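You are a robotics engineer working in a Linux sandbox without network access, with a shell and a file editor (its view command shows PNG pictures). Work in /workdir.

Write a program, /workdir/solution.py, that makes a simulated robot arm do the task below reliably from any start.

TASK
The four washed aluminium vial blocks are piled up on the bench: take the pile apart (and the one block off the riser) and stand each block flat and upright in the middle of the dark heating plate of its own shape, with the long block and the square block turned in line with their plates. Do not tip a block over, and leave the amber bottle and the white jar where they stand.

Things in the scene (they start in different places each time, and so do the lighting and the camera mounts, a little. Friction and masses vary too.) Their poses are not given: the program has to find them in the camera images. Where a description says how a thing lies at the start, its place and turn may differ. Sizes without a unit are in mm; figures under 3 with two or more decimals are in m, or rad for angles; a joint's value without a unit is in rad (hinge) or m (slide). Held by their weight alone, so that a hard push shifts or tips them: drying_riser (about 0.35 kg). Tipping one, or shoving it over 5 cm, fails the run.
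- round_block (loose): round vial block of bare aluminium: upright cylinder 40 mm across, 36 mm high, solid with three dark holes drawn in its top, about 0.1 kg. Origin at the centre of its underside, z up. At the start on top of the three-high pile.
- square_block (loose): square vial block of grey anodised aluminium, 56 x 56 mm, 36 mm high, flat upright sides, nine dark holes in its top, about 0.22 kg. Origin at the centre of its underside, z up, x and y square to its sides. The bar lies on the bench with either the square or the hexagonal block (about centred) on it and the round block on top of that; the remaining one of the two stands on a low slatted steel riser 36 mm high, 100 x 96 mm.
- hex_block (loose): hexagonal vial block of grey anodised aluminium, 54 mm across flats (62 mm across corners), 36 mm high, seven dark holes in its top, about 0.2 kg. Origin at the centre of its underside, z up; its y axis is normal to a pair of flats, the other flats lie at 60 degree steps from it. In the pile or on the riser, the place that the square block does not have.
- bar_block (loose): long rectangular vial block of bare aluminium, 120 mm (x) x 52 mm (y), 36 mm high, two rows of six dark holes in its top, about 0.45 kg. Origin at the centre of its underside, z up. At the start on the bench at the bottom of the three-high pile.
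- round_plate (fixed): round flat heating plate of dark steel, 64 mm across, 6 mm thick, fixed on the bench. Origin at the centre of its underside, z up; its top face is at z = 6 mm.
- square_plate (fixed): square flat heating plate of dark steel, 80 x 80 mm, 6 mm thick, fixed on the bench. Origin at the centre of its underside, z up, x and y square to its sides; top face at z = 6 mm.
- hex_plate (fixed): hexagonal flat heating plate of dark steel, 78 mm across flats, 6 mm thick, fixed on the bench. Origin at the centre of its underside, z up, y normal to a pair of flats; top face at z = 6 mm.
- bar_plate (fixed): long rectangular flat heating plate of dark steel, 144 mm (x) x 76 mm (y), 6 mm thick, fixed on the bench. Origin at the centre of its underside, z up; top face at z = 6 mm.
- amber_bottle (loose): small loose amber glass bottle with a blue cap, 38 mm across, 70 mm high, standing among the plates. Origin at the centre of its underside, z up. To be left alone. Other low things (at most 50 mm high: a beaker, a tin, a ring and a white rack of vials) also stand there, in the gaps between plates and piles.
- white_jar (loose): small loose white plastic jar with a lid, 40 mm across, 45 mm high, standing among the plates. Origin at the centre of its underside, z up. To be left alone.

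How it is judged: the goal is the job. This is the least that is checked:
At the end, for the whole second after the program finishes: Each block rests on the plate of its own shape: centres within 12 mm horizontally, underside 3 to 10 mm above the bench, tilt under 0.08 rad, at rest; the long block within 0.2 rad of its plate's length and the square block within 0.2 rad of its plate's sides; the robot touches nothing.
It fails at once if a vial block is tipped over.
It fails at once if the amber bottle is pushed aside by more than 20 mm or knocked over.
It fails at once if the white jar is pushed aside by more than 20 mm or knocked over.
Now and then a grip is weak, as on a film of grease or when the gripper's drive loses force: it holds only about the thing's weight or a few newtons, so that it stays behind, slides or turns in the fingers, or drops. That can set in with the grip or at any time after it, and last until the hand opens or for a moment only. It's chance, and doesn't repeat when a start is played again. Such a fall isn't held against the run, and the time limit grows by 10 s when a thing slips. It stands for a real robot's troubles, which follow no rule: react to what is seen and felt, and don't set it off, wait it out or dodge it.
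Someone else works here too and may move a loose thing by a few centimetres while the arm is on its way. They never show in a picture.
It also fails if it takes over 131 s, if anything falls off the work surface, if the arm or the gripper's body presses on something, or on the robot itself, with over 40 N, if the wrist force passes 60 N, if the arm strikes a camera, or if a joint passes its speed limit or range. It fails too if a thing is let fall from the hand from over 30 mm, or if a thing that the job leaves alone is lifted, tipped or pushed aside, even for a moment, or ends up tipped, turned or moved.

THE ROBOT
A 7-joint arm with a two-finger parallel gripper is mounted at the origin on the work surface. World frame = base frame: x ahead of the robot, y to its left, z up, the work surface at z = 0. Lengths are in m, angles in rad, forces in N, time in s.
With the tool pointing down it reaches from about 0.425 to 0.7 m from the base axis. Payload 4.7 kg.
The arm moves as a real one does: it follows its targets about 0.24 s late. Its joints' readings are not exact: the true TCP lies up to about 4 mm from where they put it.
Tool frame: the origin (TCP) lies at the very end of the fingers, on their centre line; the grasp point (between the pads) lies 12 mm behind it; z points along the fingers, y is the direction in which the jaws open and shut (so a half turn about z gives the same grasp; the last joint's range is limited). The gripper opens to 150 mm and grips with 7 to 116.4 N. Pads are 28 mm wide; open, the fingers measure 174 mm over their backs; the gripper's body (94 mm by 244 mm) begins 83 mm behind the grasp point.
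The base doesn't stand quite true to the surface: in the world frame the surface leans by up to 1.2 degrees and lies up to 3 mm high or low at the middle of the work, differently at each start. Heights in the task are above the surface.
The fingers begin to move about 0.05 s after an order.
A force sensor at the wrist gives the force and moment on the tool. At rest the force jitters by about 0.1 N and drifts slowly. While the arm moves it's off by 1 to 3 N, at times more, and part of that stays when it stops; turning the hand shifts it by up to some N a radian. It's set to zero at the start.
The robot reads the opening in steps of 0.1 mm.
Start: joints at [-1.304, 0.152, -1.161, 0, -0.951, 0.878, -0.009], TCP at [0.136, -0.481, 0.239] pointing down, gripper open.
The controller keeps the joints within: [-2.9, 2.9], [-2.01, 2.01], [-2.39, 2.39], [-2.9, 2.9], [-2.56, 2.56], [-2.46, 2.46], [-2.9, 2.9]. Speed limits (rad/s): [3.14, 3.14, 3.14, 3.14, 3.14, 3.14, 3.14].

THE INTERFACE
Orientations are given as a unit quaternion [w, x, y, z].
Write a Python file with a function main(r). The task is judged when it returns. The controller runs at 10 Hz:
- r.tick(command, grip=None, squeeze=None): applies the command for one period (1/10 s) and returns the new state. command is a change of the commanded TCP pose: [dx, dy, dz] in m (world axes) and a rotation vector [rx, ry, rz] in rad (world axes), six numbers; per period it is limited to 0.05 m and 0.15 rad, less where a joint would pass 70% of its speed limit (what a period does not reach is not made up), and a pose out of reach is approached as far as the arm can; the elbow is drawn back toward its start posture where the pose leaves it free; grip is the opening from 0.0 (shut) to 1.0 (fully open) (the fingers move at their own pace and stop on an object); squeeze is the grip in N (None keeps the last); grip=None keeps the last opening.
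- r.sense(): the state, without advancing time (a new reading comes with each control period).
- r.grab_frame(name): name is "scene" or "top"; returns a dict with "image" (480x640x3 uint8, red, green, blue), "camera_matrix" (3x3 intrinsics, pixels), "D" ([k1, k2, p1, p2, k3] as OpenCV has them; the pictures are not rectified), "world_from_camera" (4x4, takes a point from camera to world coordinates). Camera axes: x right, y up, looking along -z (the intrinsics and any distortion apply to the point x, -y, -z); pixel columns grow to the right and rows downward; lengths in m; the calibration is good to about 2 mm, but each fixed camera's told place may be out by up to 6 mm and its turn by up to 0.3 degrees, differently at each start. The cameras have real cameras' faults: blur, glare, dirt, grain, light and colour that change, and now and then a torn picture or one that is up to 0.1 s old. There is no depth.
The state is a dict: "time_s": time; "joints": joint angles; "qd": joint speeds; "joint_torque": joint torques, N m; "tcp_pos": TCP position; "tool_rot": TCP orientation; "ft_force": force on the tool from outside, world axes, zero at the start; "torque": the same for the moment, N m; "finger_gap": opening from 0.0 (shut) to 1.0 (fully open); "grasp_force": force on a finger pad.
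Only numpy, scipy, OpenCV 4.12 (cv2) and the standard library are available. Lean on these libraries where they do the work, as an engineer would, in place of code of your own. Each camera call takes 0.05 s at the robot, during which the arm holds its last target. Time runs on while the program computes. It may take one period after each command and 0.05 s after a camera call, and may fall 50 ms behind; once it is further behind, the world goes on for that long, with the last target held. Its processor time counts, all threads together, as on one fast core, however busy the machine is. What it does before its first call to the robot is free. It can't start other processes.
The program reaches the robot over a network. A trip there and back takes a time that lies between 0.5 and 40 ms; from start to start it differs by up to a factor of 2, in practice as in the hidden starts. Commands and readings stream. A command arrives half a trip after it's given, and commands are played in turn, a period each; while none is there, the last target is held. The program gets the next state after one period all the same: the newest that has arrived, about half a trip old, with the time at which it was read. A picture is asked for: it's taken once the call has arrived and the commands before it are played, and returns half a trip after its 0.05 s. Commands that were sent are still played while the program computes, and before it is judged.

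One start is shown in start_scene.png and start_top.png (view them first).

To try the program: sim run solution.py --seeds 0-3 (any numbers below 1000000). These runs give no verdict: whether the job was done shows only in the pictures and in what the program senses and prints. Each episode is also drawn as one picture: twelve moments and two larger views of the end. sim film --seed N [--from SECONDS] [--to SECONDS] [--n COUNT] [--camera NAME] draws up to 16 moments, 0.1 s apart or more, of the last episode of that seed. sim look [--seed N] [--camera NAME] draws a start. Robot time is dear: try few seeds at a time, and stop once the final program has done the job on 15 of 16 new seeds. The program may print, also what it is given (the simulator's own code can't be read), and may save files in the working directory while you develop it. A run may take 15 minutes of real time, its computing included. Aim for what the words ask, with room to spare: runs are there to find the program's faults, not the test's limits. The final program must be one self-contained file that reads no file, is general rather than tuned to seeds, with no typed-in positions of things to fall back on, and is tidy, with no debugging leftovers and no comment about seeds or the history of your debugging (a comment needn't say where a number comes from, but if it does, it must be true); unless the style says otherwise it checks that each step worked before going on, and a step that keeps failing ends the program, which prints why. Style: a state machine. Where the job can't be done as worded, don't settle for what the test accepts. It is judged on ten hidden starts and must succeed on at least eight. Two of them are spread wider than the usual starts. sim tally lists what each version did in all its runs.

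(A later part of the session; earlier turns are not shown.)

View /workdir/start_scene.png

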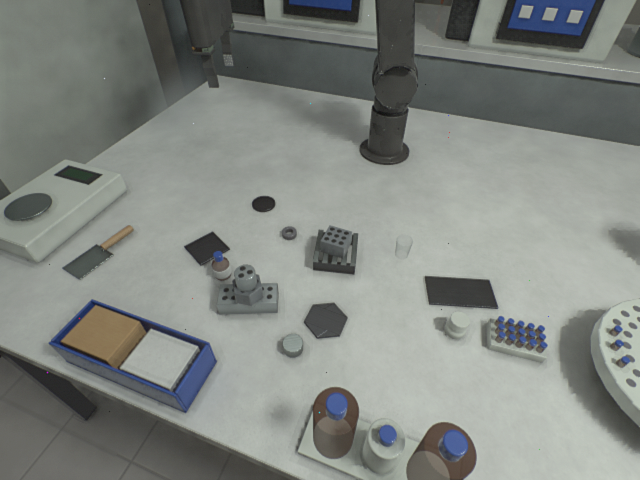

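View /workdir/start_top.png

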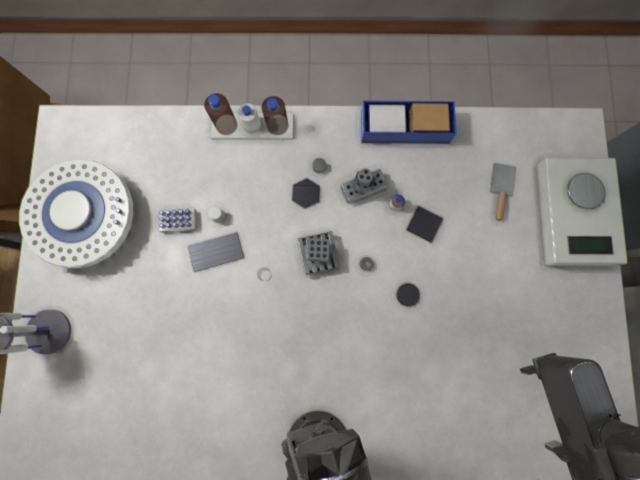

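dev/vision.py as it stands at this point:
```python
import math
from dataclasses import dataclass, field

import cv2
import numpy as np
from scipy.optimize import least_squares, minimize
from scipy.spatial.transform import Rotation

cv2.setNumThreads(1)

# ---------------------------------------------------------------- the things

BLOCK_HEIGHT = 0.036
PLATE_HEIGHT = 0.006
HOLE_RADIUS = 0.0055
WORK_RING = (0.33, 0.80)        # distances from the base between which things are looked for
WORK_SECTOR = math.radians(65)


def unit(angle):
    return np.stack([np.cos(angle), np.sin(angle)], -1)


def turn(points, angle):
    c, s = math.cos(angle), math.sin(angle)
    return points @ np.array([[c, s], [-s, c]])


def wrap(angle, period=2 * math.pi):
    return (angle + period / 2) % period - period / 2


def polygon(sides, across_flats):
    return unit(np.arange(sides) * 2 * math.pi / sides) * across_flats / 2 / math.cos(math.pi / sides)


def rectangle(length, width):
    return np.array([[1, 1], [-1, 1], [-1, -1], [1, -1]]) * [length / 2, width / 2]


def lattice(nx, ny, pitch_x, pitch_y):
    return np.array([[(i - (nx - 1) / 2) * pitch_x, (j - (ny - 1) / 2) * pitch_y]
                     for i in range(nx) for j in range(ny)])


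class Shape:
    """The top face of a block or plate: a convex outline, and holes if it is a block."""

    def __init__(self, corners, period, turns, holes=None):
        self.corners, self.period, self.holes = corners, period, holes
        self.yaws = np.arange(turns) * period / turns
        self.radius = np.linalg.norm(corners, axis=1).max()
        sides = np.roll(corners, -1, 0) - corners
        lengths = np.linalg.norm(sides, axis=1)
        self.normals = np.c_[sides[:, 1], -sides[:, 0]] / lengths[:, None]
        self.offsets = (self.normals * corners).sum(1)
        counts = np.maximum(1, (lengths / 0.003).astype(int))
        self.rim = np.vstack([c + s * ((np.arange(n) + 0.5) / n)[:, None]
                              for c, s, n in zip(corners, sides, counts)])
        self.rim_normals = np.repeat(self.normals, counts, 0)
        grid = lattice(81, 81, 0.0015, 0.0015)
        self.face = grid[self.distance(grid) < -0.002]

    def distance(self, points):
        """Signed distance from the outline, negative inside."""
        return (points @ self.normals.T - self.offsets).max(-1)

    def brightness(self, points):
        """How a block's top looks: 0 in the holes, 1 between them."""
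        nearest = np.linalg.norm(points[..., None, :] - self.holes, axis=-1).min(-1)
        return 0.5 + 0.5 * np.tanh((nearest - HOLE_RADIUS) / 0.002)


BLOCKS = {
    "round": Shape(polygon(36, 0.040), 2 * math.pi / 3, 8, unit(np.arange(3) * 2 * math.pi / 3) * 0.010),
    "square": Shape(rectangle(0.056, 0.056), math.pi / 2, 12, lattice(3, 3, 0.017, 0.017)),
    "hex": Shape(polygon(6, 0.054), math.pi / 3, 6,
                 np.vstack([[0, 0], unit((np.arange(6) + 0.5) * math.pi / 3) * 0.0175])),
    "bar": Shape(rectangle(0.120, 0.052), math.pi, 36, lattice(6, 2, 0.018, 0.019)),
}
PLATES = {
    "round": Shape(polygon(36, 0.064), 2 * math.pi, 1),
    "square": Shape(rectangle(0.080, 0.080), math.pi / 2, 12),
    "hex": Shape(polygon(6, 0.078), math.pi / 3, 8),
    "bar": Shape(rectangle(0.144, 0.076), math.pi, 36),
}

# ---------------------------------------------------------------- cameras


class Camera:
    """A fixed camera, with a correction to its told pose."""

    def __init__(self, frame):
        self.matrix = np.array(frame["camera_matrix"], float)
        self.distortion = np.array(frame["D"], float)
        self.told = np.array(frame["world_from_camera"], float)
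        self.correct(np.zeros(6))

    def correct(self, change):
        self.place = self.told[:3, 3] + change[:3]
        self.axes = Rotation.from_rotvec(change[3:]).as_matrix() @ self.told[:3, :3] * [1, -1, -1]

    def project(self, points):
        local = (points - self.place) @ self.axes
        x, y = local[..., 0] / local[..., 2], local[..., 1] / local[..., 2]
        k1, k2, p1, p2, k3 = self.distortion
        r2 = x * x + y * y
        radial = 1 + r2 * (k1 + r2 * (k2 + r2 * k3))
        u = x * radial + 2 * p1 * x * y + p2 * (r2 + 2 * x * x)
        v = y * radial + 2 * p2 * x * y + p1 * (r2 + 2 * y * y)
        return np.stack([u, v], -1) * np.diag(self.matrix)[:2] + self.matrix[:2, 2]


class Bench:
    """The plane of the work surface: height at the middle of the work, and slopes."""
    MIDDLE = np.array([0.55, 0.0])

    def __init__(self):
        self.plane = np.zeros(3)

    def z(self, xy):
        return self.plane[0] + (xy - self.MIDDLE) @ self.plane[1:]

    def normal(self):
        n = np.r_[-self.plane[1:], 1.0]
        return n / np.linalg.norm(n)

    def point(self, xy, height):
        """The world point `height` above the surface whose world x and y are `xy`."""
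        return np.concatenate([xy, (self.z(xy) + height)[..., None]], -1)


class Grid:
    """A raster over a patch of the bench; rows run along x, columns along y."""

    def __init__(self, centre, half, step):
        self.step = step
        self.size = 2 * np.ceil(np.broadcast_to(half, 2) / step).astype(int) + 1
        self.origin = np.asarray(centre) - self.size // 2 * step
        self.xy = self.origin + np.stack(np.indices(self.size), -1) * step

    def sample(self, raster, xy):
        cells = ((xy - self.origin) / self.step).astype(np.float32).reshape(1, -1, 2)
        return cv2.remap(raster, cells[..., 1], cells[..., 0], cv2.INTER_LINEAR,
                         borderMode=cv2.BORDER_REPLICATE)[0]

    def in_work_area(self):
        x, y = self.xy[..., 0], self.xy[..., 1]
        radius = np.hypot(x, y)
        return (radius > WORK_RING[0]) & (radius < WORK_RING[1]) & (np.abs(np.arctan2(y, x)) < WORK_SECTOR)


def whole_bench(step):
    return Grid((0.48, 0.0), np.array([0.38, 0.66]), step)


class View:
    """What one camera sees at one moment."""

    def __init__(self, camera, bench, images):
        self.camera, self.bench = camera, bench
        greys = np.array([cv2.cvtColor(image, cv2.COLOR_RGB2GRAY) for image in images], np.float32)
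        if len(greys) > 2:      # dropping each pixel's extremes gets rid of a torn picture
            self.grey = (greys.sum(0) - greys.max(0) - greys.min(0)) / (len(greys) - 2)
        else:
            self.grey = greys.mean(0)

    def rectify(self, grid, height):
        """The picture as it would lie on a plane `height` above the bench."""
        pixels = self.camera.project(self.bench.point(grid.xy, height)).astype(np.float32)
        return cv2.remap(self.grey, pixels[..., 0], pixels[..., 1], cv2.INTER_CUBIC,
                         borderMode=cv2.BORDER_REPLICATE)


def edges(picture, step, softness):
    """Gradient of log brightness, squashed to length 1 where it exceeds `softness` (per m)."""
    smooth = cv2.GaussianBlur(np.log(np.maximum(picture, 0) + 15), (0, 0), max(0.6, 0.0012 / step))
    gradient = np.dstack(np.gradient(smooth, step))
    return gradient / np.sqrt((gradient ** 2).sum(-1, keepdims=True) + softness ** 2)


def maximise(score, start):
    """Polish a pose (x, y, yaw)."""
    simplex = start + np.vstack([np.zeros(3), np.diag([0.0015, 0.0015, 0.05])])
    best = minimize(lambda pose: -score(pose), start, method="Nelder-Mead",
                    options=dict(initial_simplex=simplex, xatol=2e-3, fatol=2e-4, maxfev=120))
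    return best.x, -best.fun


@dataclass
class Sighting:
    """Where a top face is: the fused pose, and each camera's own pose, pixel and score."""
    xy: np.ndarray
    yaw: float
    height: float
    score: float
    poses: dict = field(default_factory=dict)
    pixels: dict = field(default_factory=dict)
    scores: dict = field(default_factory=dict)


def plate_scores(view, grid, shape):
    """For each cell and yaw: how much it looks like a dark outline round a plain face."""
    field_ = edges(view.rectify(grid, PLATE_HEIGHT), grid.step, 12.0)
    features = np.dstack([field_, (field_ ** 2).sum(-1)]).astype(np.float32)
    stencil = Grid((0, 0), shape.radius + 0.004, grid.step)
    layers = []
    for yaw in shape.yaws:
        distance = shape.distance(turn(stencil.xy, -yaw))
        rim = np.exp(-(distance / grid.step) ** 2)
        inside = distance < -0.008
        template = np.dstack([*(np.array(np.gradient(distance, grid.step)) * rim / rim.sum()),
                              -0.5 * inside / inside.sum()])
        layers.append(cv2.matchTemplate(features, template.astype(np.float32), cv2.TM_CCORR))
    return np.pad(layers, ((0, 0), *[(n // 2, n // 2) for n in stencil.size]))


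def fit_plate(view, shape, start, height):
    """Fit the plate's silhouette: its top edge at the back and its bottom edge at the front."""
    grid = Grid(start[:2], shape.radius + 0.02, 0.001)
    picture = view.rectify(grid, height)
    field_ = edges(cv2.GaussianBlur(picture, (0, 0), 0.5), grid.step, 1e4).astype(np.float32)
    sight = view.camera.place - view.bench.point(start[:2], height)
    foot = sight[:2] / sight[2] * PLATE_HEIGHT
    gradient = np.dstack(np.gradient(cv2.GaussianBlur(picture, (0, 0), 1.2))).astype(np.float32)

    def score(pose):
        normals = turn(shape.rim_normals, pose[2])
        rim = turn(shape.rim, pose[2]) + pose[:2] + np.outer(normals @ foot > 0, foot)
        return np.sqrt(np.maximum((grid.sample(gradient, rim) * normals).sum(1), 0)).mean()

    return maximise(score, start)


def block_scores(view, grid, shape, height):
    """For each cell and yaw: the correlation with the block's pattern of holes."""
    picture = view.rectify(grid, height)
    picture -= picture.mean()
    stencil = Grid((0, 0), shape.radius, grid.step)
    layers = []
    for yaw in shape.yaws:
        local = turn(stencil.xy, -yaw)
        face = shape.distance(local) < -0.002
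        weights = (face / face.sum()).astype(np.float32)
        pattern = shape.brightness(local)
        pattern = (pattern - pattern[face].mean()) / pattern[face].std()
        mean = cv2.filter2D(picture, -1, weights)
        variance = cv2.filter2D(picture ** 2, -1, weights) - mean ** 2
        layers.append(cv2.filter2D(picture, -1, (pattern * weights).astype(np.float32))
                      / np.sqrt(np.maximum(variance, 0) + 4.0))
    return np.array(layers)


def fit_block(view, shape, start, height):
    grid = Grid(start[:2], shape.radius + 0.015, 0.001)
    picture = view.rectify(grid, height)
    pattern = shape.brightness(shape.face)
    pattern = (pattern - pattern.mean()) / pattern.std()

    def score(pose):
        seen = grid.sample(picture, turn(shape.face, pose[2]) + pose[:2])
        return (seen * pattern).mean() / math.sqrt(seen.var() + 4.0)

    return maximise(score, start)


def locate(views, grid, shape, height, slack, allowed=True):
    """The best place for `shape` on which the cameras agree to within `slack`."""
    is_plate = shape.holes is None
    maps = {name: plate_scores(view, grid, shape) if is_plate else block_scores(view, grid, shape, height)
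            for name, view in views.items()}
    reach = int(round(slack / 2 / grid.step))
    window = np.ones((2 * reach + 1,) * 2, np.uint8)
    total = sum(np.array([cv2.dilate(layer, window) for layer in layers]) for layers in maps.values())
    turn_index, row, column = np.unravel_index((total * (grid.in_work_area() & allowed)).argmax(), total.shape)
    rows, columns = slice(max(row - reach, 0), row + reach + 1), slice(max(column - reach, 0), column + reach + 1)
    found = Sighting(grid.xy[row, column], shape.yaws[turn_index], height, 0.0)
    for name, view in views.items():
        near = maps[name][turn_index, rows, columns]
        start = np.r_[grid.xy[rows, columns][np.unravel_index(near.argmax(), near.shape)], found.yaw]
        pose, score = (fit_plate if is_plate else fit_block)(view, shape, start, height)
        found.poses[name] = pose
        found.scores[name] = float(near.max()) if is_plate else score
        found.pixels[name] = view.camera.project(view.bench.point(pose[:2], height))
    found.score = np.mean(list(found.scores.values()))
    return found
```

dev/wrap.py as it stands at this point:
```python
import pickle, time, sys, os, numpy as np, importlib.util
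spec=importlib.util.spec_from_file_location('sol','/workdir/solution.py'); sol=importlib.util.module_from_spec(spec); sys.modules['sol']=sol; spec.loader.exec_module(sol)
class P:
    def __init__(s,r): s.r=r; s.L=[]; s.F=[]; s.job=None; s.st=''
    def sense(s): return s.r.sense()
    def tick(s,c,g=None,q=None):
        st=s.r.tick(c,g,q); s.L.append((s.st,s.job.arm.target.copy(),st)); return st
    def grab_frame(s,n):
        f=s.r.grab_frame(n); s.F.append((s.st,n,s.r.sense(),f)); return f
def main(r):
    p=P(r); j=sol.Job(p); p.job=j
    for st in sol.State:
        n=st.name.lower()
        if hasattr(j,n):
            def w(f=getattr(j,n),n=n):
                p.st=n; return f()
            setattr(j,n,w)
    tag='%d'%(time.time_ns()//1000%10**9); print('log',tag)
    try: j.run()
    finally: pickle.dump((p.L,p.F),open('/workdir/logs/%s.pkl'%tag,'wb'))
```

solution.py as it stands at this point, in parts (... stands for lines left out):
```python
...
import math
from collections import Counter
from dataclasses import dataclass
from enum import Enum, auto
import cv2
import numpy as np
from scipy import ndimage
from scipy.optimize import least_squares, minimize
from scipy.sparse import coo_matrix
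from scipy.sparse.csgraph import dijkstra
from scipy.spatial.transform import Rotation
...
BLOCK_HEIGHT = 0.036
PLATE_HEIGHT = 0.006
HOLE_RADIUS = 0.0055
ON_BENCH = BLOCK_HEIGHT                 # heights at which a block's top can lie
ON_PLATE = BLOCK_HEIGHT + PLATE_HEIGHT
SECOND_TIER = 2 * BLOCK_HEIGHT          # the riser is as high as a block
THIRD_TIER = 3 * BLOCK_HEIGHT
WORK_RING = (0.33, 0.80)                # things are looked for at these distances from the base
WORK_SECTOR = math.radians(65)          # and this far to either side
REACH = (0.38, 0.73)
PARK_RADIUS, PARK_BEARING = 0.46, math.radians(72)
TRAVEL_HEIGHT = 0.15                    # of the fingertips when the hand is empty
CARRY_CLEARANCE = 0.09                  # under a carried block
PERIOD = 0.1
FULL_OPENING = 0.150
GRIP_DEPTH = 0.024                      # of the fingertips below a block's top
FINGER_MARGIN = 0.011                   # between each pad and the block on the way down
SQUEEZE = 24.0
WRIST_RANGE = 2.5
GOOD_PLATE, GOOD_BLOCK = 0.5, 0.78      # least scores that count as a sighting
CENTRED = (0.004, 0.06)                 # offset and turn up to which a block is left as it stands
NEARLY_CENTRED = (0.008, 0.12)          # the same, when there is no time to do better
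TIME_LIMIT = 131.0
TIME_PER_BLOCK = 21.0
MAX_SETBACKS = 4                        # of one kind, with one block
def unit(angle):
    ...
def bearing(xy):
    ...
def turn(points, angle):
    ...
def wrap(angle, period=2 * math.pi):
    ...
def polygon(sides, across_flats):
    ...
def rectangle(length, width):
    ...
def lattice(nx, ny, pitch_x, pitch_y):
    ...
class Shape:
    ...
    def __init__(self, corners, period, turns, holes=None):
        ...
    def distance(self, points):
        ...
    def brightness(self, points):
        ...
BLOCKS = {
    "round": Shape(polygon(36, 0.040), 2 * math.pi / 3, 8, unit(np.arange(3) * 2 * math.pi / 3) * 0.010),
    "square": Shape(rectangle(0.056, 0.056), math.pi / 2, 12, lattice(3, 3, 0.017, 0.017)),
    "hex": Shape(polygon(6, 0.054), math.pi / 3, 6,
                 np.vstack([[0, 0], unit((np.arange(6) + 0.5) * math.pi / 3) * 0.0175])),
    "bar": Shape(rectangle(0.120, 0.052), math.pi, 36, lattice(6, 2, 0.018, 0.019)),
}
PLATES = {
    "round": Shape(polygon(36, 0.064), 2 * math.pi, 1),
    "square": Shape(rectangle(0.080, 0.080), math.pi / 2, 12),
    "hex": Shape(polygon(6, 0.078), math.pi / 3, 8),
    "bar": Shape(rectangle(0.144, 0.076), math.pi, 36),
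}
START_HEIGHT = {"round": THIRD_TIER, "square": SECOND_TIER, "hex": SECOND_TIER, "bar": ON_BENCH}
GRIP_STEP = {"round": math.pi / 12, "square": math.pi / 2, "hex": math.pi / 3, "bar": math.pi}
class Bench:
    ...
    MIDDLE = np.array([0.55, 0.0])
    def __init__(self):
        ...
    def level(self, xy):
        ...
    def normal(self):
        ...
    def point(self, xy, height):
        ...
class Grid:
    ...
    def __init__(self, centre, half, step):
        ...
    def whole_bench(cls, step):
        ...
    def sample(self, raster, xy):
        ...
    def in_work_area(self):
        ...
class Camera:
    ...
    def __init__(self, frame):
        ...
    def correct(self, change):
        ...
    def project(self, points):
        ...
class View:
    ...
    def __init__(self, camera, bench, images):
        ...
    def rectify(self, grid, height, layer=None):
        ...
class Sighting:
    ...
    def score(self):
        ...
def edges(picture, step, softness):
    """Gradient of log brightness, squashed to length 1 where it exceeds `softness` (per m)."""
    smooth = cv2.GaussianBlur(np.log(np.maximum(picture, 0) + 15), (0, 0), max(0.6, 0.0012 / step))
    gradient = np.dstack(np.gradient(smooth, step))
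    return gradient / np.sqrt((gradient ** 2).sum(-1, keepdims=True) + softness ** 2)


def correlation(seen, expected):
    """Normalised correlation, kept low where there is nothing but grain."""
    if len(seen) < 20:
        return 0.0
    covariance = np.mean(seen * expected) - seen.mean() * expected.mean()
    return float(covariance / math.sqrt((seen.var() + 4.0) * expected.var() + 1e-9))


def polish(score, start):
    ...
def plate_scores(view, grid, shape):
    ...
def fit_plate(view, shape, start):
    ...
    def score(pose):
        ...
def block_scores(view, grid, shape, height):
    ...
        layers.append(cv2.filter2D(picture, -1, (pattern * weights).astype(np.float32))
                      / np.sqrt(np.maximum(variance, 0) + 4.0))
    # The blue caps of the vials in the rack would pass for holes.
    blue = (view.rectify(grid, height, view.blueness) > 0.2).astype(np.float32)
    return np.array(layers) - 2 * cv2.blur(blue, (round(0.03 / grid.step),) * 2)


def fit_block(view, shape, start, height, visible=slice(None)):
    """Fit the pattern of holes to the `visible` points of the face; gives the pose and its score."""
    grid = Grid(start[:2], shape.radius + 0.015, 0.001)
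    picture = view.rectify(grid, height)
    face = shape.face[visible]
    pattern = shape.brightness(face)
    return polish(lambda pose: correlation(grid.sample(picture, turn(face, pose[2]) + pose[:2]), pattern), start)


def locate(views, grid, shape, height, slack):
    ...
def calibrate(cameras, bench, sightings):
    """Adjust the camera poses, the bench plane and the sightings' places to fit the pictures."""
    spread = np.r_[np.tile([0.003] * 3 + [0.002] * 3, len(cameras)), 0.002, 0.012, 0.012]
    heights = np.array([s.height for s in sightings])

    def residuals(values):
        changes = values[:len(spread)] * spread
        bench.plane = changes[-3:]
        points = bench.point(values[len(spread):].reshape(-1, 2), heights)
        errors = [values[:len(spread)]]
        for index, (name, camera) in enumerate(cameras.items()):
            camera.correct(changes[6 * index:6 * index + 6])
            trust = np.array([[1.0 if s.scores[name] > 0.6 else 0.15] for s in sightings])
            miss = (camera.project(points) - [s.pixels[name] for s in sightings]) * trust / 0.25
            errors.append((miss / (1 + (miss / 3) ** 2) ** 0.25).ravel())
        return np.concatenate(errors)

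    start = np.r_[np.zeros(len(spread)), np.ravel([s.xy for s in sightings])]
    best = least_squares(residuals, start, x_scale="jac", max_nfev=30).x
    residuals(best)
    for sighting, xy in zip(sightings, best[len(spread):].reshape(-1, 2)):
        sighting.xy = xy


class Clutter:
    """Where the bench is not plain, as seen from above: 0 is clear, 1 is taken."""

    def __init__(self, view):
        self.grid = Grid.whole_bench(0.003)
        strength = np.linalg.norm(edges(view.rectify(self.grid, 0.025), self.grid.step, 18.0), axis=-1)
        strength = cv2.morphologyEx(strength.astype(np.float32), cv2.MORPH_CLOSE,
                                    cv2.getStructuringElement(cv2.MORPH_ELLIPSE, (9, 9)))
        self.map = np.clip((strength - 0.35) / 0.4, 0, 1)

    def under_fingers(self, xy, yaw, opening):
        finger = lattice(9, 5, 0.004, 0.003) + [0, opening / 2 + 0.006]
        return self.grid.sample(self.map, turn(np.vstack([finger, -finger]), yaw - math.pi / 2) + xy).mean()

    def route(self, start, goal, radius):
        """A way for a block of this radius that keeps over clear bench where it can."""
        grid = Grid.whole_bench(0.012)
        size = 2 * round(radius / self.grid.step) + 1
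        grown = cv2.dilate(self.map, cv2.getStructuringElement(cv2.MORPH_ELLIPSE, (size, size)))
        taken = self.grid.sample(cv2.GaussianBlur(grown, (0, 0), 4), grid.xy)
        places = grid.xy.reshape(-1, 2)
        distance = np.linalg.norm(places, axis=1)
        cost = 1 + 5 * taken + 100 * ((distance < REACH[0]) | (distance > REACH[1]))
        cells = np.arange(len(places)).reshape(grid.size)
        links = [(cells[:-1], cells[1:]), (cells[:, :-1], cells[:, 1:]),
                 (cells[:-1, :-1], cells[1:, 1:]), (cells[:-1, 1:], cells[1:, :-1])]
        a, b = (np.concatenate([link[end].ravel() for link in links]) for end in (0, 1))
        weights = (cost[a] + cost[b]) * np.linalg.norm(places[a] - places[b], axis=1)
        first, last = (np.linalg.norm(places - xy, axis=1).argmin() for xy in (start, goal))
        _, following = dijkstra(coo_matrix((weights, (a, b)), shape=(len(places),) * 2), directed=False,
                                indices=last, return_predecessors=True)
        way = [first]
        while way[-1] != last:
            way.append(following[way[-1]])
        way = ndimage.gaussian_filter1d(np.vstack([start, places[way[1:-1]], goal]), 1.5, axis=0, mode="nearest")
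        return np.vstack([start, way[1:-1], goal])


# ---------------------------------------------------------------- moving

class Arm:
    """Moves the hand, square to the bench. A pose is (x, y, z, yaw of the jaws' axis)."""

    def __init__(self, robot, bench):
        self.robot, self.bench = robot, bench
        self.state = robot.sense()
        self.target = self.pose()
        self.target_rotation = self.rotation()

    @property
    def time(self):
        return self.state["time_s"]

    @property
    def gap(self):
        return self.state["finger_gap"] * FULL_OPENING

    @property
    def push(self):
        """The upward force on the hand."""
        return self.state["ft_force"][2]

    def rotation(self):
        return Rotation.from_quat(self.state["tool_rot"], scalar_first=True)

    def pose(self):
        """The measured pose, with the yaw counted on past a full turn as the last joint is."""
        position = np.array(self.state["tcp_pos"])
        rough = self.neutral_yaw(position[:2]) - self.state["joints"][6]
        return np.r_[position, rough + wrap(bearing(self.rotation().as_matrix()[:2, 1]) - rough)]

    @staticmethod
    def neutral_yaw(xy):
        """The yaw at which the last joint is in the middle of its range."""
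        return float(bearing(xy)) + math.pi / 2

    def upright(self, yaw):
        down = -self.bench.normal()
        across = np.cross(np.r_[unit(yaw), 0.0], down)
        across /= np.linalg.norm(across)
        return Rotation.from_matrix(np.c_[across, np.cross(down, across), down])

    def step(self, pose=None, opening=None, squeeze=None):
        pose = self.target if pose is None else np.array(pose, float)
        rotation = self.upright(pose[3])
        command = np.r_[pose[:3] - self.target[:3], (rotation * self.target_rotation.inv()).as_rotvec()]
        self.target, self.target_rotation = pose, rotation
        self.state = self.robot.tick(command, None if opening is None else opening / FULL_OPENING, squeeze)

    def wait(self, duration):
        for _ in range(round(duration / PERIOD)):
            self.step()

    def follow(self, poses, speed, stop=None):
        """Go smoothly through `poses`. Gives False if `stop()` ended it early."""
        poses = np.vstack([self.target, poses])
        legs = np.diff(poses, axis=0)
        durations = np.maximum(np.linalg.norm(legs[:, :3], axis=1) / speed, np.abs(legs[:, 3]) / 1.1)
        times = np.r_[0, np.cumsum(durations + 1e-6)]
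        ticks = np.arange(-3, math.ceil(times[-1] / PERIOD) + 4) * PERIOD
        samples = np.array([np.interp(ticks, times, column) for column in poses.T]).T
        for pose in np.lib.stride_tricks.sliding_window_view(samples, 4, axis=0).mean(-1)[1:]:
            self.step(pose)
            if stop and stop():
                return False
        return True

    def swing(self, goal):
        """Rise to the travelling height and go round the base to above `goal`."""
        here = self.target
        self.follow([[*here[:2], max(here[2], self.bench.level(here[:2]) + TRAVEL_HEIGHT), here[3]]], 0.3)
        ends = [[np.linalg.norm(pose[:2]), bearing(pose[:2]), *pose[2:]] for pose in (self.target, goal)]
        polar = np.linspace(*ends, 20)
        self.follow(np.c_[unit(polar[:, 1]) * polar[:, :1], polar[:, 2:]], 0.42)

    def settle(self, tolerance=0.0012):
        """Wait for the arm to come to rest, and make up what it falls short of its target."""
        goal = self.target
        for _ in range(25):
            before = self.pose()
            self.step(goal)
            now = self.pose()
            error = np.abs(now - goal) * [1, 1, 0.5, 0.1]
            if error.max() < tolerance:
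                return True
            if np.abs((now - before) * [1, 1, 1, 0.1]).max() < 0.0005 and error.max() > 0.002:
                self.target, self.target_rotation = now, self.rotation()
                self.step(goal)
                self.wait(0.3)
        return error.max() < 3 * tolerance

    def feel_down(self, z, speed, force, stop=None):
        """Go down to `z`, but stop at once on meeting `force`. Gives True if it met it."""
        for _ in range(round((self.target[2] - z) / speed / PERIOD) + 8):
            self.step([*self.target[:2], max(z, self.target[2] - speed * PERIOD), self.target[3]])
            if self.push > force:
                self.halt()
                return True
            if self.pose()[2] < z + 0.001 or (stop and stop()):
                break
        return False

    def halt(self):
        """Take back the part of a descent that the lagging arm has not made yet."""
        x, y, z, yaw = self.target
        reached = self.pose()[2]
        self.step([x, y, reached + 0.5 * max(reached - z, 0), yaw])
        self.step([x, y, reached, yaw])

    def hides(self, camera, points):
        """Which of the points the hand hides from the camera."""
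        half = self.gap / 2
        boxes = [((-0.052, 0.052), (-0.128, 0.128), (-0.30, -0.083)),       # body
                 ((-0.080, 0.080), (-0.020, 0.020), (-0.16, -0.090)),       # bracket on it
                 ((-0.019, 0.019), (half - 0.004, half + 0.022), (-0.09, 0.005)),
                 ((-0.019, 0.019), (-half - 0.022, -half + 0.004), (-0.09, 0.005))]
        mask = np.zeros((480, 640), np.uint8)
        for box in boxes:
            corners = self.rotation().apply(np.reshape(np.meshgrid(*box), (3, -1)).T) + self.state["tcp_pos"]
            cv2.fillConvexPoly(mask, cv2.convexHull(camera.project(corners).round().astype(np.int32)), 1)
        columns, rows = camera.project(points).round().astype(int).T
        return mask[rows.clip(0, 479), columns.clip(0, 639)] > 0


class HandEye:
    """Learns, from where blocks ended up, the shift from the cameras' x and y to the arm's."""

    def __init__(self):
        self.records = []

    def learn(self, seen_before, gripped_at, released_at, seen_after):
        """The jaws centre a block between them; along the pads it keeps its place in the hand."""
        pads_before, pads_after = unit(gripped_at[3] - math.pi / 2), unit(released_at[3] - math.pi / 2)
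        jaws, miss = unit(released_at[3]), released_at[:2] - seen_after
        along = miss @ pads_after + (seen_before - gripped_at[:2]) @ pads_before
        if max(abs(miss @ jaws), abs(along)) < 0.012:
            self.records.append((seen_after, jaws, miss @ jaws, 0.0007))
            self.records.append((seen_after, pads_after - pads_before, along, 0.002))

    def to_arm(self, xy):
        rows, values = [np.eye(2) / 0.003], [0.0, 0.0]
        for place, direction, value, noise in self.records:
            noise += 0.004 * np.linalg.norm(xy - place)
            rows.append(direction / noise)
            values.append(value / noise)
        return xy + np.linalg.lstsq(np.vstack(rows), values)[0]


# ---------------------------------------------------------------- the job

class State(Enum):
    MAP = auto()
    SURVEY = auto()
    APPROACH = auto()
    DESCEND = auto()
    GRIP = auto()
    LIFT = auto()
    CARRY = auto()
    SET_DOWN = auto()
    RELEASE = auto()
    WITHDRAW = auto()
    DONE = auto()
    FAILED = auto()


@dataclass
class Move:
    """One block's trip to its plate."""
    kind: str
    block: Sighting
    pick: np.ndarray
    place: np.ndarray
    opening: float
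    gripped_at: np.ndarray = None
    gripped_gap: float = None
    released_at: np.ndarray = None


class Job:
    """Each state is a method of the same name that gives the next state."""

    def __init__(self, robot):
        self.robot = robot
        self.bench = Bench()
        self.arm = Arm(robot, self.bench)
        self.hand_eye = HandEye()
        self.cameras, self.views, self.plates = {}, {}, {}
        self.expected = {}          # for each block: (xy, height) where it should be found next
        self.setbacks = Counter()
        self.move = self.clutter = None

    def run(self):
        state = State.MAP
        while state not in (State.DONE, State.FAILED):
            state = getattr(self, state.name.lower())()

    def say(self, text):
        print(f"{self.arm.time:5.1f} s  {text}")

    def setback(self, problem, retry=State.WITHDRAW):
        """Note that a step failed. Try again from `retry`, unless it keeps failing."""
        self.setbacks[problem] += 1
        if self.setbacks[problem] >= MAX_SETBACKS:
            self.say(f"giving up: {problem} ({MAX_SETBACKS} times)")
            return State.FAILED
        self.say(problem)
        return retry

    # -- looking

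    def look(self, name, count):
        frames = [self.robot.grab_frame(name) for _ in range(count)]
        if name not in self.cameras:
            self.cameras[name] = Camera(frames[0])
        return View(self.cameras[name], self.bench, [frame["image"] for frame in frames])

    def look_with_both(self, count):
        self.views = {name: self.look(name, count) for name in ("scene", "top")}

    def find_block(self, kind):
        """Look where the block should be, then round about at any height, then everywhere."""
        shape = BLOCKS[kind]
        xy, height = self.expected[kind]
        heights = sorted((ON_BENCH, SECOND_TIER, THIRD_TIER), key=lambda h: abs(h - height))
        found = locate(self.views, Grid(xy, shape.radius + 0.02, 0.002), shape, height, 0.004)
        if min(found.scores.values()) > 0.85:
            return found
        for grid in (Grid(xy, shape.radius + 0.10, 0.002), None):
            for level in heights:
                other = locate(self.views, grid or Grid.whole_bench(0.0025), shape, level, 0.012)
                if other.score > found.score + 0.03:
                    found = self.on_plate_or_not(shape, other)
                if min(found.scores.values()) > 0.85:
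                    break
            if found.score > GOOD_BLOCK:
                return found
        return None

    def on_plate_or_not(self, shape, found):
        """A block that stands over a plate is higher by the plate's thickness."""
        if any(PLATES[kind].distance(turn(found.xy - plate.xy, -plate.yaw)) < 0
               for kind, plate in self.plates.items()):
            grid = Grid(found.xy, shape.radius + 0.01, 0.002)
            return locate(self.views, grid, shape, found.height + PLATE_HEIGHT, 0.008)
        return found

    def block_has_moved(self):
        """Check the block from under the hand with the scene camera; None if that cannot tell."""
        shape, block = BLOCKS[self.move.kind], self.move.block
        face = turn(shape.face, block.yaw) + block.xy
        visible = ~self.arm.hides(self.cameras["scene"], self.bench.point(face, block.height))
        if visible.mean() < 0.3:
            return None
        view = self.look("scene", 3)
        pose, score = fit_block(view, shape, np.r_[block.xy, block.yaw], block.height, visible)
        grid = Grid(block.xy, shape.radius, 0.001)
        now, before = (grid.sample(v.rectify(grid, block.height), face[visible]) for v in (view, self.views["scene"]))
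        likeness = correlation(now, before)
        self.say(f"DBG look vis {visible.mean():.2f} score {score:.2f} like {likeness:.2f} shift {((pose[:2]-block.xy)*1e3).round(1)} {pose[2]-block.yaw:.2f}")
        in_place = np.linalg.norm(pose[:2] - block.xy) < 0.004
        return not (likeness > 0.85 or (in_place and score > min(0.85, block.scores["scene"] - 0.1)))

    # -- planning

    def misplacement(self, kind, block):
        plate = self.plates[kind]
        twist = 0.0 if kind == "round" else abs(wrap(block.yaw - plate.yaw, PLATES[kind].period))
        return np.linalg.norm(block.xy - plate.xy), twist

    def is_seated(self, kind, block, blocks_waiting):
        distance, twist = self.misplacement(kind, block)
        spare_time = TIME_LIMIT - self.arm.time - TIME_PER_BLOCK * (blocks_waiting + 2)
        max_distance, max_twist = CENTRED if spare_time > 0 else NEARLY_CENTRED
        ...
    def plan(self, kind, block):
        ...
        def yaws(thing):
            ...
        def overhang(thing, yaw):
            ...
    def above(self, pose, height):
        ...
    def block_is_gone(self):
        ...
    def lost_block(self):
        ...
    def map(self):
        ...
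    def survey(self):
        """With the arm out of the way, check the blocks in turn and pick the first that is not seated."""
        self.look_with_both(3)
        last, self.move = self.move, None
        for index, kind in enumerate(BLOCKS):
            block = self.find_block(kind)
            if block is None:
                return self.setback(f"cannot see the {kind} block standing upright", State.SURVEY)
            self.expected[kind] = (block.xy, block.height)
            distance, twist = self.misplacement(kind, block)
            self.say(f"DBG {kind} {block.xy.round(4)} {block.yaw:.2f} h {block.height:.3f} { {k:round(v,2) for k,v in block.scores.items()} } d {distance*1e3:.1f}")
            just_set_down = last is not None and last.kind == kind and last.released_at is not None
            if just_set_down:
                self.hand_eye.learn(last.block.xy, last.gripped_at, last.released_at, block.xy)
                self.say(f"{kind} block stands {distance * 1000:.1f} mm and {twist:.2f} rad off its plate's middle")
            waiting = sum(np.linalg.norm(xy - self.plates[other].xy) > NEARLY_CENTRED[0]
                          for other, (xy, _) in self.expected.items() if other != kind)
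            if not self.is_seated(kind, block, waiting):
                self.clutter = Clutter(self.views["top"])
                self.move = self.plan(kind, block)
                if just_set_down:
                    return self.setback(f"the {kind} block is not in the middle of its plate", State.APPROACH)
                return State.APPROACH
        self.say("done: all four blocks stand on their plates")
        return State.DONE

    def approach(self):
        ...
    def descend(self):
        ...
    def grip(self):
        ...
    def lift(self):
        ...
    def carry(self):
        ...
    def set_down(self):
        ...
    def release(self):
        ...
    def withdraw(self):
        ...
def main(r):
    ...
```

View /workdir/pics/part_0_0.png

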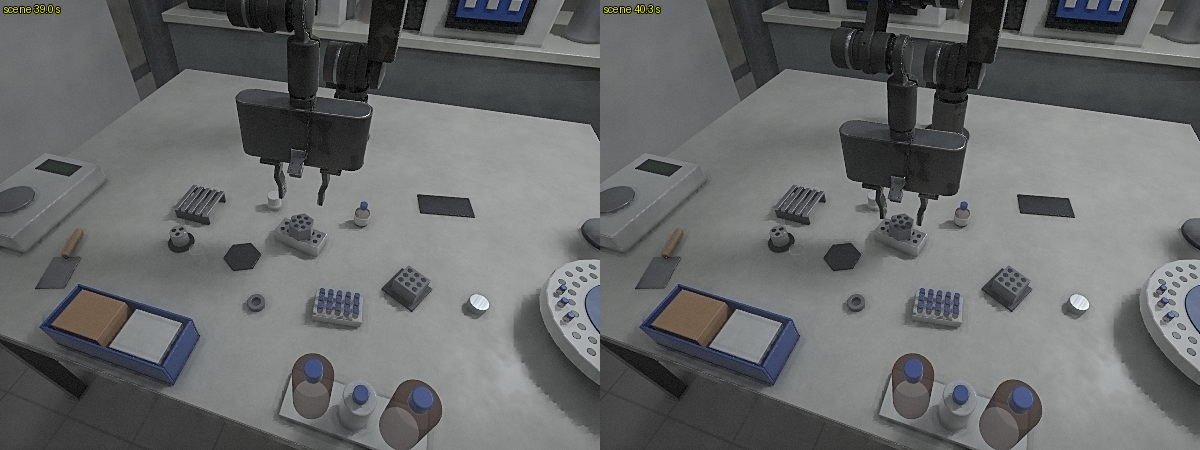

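```bash
cd /workdir; python3 - <<'E'
s=open('solution.py').read()
a=s.index('    def block_has_moved'); b=s.index('    # -- planning')
s=s[:a]+'''    def block_has_moved(self):
        """Check the block from under the hand, as far as the scene camera can see it there."""
        shape, block = BLOCKS[self.move.kind], self.move.block
        face = turn(shape.face, block.yaw) + block.xy
        visible = ~self.arm.hides(self.cameras["scene"], self.bench.point(face, block.height))
        if visible.mean() < 0.3:
            return False
        view = self.look("scene", 3)
        grid = Grid(block.xy, shape.radius + 0.015, 0.001)
        now, before = (grid.sample(without_shadows(v.rectify(grid, block.height)), face[visible])
                       for v in (view, self.views["scene"]))
        likeness = max(correlation(now, before), correlation(now, shape.brightness(shape.face[visible])))
        self.say(f"DBG look vis {visible.mean():.2f} like {correlation(now, before):.2f} {likeness:.2f}")
        if likeness > 0.9:
            return False
        best = locate({"scene": view}, Grid(block.xy, shape.radius + 0.06, 0.002), shape, block.height, 0.0)
        self.say(f"DBG   best {best.score:.2f} {((best.xy-block.xy)*1e3).round(1)}")
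        if best.score > max(0.75, likeness):
            return np.linalg.norm(best.xy - block.xy) > 0.004
        return likeness < 0.55 and not self.move.confirmed

'''+s[b:]
s=s.replace('''def correlation(''','''def without_shadows(picture):
    """Each spot's brightness, in percent, against the face round it; for a 1 mm raster."""
    surroundings = cv2.morphologyEx(picture, cv2.MORPH_CLOSE, cv2.getStructuringElement(cv2.MORPH_ELLIPSE, (15, 15)))
    return 100 * (picture + 10) / (surroundings + 10)


def correlation(''')
s=s.replace('''    opening: float
''','''    opening: float
    confirmed: bool = False     # a second survey found the block where the first one had
''')
s=s.replace('''                self.move = self.plan(kind, block)
''','''                self.move = self.plan(kind, block)
                self.move.confirmed = last is not None and np.linalg.norm(last.block.xy - block.xy) < 0.002
''')
s=s.replace('''def fit_block(view, shape, start, height, visible=slice(None)):
    """Fit the pattern of holes to the `visible` points of the face; gives the pose and its score."""''','''def fit_block(view, shape, start, height):
    """Fit the pattern of holes; gives the pose and its score."""''')
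s=s.replace('''    face = shape.face[visible]
    pattern = shape.brightness(face)
''','''    face, pattern = shape.face, shape.brightness(shape.face)
''')
s=s.replace('''        return self.state["time_s"]''','''        return self.robot.sense()["time_s"]''')
s=s.replace("{k:round(v,2) for k,v in block.scores.items()}","[round(float(v),2) for v in block.scores.values()]")
open('solution.py','w').write(s)
s=open('dev/wrap.py').read()
s=s.replace("    finally: pickle","    finally:\n        for x in p.F: x[3]['image']=cv2.imencode('.jpg',x[3]['image'],[1,96])[1]\n        pickle").replace("import pickle,","import cv2, pickle,")
open('dev/wrap.py','w').write(s)
E
time sim run dev/wrap.py --seeds 2-5 > r.txt; grep -v "DBG \(round\|square\|hex\)" r.txt
```

```text
seed 2: ran (72.3 s, 4.2 s of it while the program computed)
  peaks (forces smoothed over 0.04 s; joint_speed as a share of its limit): {'wrist_N': 18.8, 'joint_speed': 0.42}
  printed:
    log 179687931
      3.5 s  DBG plane [-0.1  3.1 17.5]
      8.3 s  DBG look vis 1.00 like 0.97 0.97
      9.3 s  DBG look vis 1.00 like 0.97 0.97
     11.3 s  DBG look vis 0.48 like 0.97 0.97
     12.1 s  DBG grip round gap 39.5 force 24.0 err [-0.6  0.5 -0.5  1.1]
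     17.3 s  DBG touch True dz 1.4 err [-0.2  0.5  1.   1.3]
     20.9 s  round block stands 3.2 mm and 0.00 rad off its plate's middle
     23.8 s  DBG look vis 0.99 like 0.99 0.99
     24.9 s  DBG look vis 0.55 like 0.98 0.98
     27.5 s  DBG grip square gap 55.9 force 23.9 err [ 0.1  0.7 -0.3  1.5]
     34.0 s  DBG touch True dz 1.6 err [-0.1  0.6  1.2  1.3]
     36.9 s  square block stands 2.2 mm and 0.00 rad off its plate's middle
     40.4 s  DBG look vis 1.00 like 0.99 0.99
     41.6 s  DBG look vis 0.90 like 0.95 0.95
     43.5 s  DBG look vis 0.49 like 0.99 0.99
     44.3 s  DBG grip hex gap 54.0 force 24.0 err [-0.3  0.6 -0.5  1.5]
     49.9 s  DBG touch True dz 5.8 err [-0.2  0.3  5.3  1.4]
     49.9 s  the hex block has shifted in the fingers: easing it flat
     54.0 s  hex block stands 0.3 mm and 0.01 rad off its plate's middle
     54.3 s  DBG bar [0.4577 0.2341] 0.69 h 0.036 [0.93, 0.93] d 166.6
     57.8 s  DBG look vis 1.00 like 0.98 0.98
     59.3 s  DBG look vis 0.62 like 0.97 0.97
     61.2 s  DBG look vis 0.35 like 0.96 0.96
     62.0 s  DBG grip bar gap 51.9 force 24.0 err [-0.2  0.7 -0.4  2.2]
     67.4 s  DBG touch True dz 0.6 err [-0.2  0.3  0.1  1.3]
     70.9 s  DBG bar [0.4987 0.0726] 1.22 h 0.042 [0.93, 0.96] d 0.1
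     70.9 s  bar block stands 0.1 mm and 0.00 rad off its plate's middle
     70.9 s  done: all four blocks stand on their plates
seed 3: ran (69.73 s, 4.22 s of it while the program computed)
  peaks (forces smoothed over 0.04 s; joint_speed as a share of its limit): {'wrist_N': 8.64, 'joint_speed': 0.29}
  printed:
    log 179757586
      3.4 s  DBG plane [-0.5 17.5  3.6]
      7.7 s  DBG look vis 1.00 like 0.99 0.99
      8.7 s  DBG look vis 1.00 like 0.99 0.99
     11.4 s  DBG grip round gap 39.5 force 24.0 err [-0.1  0.2  0.1  1.8]
     16.8 s  DBG touch True dz 1.1 err [0.3 0.2 1.3 2. ]
     20.1 s  round block stands 0.4 mm and 0.00 rad off its plate's middle
     22.3 s  DBG look vis 1.00 like 0.99 0.99
     23.6 s  DBG look vis 0.89 like 0.99 0.99
     25.6 s  DBG look vis 0.59 like 0.99 0.99
     26.4 s  DBG grip square gap 55.9 force 24.0 err [0.3 0.2 0.1 2.1]
     31.8 s  DBG touch True dz 0.7 err [0.4 0.4 0.9 2.2]
     34.9 s  square block stands 0.5 mm and 0.00 rad off its plate's middle
     38.4 s  DBG look vis 1.00 like 0.99 0.99
     39.7 s  DBG look vis 0.92 like 0.98 0.98
     41.7 s  DBG look vis 0.42 like 0.96 0.96
     42.5 s  DBG grip hex gap 54.0 force 24.0 err [0.4 0.7 0.1 2.3]
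     47.9 s  DBG touch True dz -0.2 err [ 0.4  0.1 -0.1  2.4]
     51.2 s  hex block stands 0.5 mm and 0.00 rad off its plate's middle
     51.5 s  DBG bar [ 0.5751 -0.1495] 2.03 h 0.036 [0.95, 0.97] d 257.1
     55.1 s  DBG look vis 1.00 like 0.99 0.99
     59.1 s  DBG grip bar gap 51.9 force 24.0 err [-0.2  0.6  0.1  2.5]
     65.3 s  DBG touch True dz -0.8 err [ 0.2  0.1 -0.6  1.7]
     68.3 s  DBG bar [ 0.4497 -0.3733] 1.30 h 0.042 [0.9, 0.98] d 2.1
     68.3 s  bar block stands 2.1 mm and 0.00 rad off its plate's middle
     68.3 s  done: all four blocks stand on their plates
seed 4: ran (73.93 s, 6.37 s of it while the program computed)
  peaks (forces smoothed over 0.04 s; joint_speed as a share of its limit): {'wrist_N': 6.82, 'joint_speed': 0.5}
  printed:
    log 179658144
      3.7 s  DBG plane [  0.9 -14.    0.3]
      8.0 s  DBG look vis 1.00 like 0.98 0.98
      9.1 s  DBG look vis 1.00 like 0.98 0.98
     11.0 s  DBG look vis 0.70 like 0.98 0.98
     11.8 s  DBG grip round gap 39.5 force 24.0 err [-0.1  0.5 -0.2 -1.2]
     17.6 s  DBG touch True dz 1.7 err [-0.5  0.6  1.5 -1.1]
     21.1 s  round block stands 2.3 mm and 0.00 rad off its plate's middle
     24.0 s  DBG look vis 1.00 like 0.94 0.94
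     25.3 s  DBG look vis 0.91 like 0.93 0.93
     27.2 s  DBG look vis 0.58 like 0.94 0.94
     28.0 s  DBG grip square gap 55.9 force 24.0 err [-0.2  0.6 -0.2 -0.8]
     34.7 s  DBG touch True dz 1.7 err [-0.2  0.7  1.5 -1.1]
     37.6 s  square block stands 2.0 mm and 0.01 rad off its plate's middle
     41.0 s  DBG look vis 1.00 like 0.97 0.97
     42.3 s  DBG look vis 0.97 like 0.97 0.97
     44.9 s  DBG grip hex gap 54.0 force 24.0 err [-0.3  0.7 -0.1 -1.4]
     51.0 s  DBG touch True dz -1.2 err [-0.5  0.9 -1.3 -0.9]
     53.8 s  hex block stands 2.3 mm and 0.01 rad off its plate's middle
     55.5 s  DBG bar [0.4007 0.1773] 2.12 h 0.036 [0.79, 0.95] d 404.5
     58.3 s  DBG look vis 1.00 like 0.99 0.99
     59.7 s  DBG look vis 0.48 like 0.99 0.99
     62.3 s  DBG grip bar gap 52.0 force 23.9 err [-0.4  0.4 -0.1 -0.7]
     68.7 s  DBG touch True dz 2.6 err [-0.2  0.6  2.5 -0.9]
     72.5 s  DBG bar [ 0.6715 -0.1228] 1.30 h 0.042 [0.88, 0.97] d 1.3
     72.5 s  bar block stands 1.3 mm and 0.00 rad off its plate's middle
     72.5 s  done: all four blocks stand on their plates
seed 5: ran (95.82 s, 6.04 s of it while the program computed)
  peaks (forces smoothed over 0.04 s; joint_speed as a share of its limit): {'wrist_N': 12.79, 'joint_speed': 0.57}
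  printed:
    log 179719345
      3.5 s  DBG plane [-0.  -2.7 17.3]
      8.3 s  DBG look vis 1.00 like 0.99 0.99
      9.3 s  DBG look vis 0.79 like 0.99 0.99
     12.0 s  DBG grip round gap 39.5 force 24.0 err [0.1 1.3 0.  1.6]
     17.7 s  DBG touch True dz -1.2 err [-0.1  0.9 -1.2  1.6]
     20.4 s  round block stands 1.6 mm and 0.00 rad off its plate's middle
     24.1 s  DBG look vis 1.00 like 0.98 0.98
     25.3 s  DBG look vis 1.00 like 0.96 0.96
     27.3 s  DBG look vis 0.99 like 0.96 0.96
     28.1 s  DBG grip square gap 55.9 force 24.0 err [-0.7  1.6 -0.1  1.7]
     33.9 s  DBG touch True dz 1.4 err [-0.1  1.1  1.4  1.6]
     37.1 s  square block stands 1.8 mm and 0.01 rad off its plate's middle
     40.7 s  DBG look vis 1.00 like 0.98 0.98
     42.0 s  DBG look vis 0.79 like 0.98 0.98
     44.5 s  DBG grip hex gap 54.0 force 24.0 err [-0.7  1.4  0.   1.9]
     50.1 s  DBG touch True dz -0.6 err [-0.2  1.  -0.5  1.2]
     53.8 s  hex block stands 1.1 mm and 0.01 rad off its plate's middle
     54.2 s  DBG bar [0.6425 0.2223] 1.08 h 0.036 [0.88, 0.96] d 239.3
     58.7 s  DBG look vis 0.91 like 0.99 0.99
     62.6 s  DBG grip bar gap 51.9 force 21.7 err [-0.3 -0.2  0.2 -4.5]
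     63.3 s  the bar block slipped out of the fingers
     66.9 s  DBG bar [0.6388 0.222 ] 1.07 h 0.036 [0.88, 0.95] d 236.0
     69.6 s  DBG look vis 0.94 like 0.99 0.99
     73.5 s  DBG grip bar gap 52.0 force 23.9 err [-0.3 -0.6  0.2  0. ]
     74.6 s  the bar block slipped out of the fingers
     78.1 s  DBG bar [0.6555 0.2311] 1.03 h 0.036 [0.87, 0.96] d 255.0
     80.9 s  DBG look vis 0.84 like 0.99 0.99
     84.8 s  DBG grip bar gap 52.0 force 24.0 err [-0.2 -0.5  0.2 -0. ]
     90.9 s  DBG touch True dz -1.5 err [ 0.  -0.3 -1.3 -0.7]
     94.4 s  DBG bar [0.4302 0.1136] 1.20 h 0.042 [0.86, 0.93] d 1.3
     94.4 s  bar block stands 1.3 mm and 0.01 rad off its plate's middle
     94.4 s  done: all four blocks stand on their plates
seed 2 drawn, picture: /workdir/pics/film_31_2.png
seed 3 drawn, picture: /workdir/pics/film_31_3.png
seed 4 drawn, picture: /workdir/pics/film_31_4.png
seed 5 drawn, picture: /workdir/pics/film_31_5.png
4 run

real	2m34.230s
user	0m0.026s
sys	0m0.011s
```

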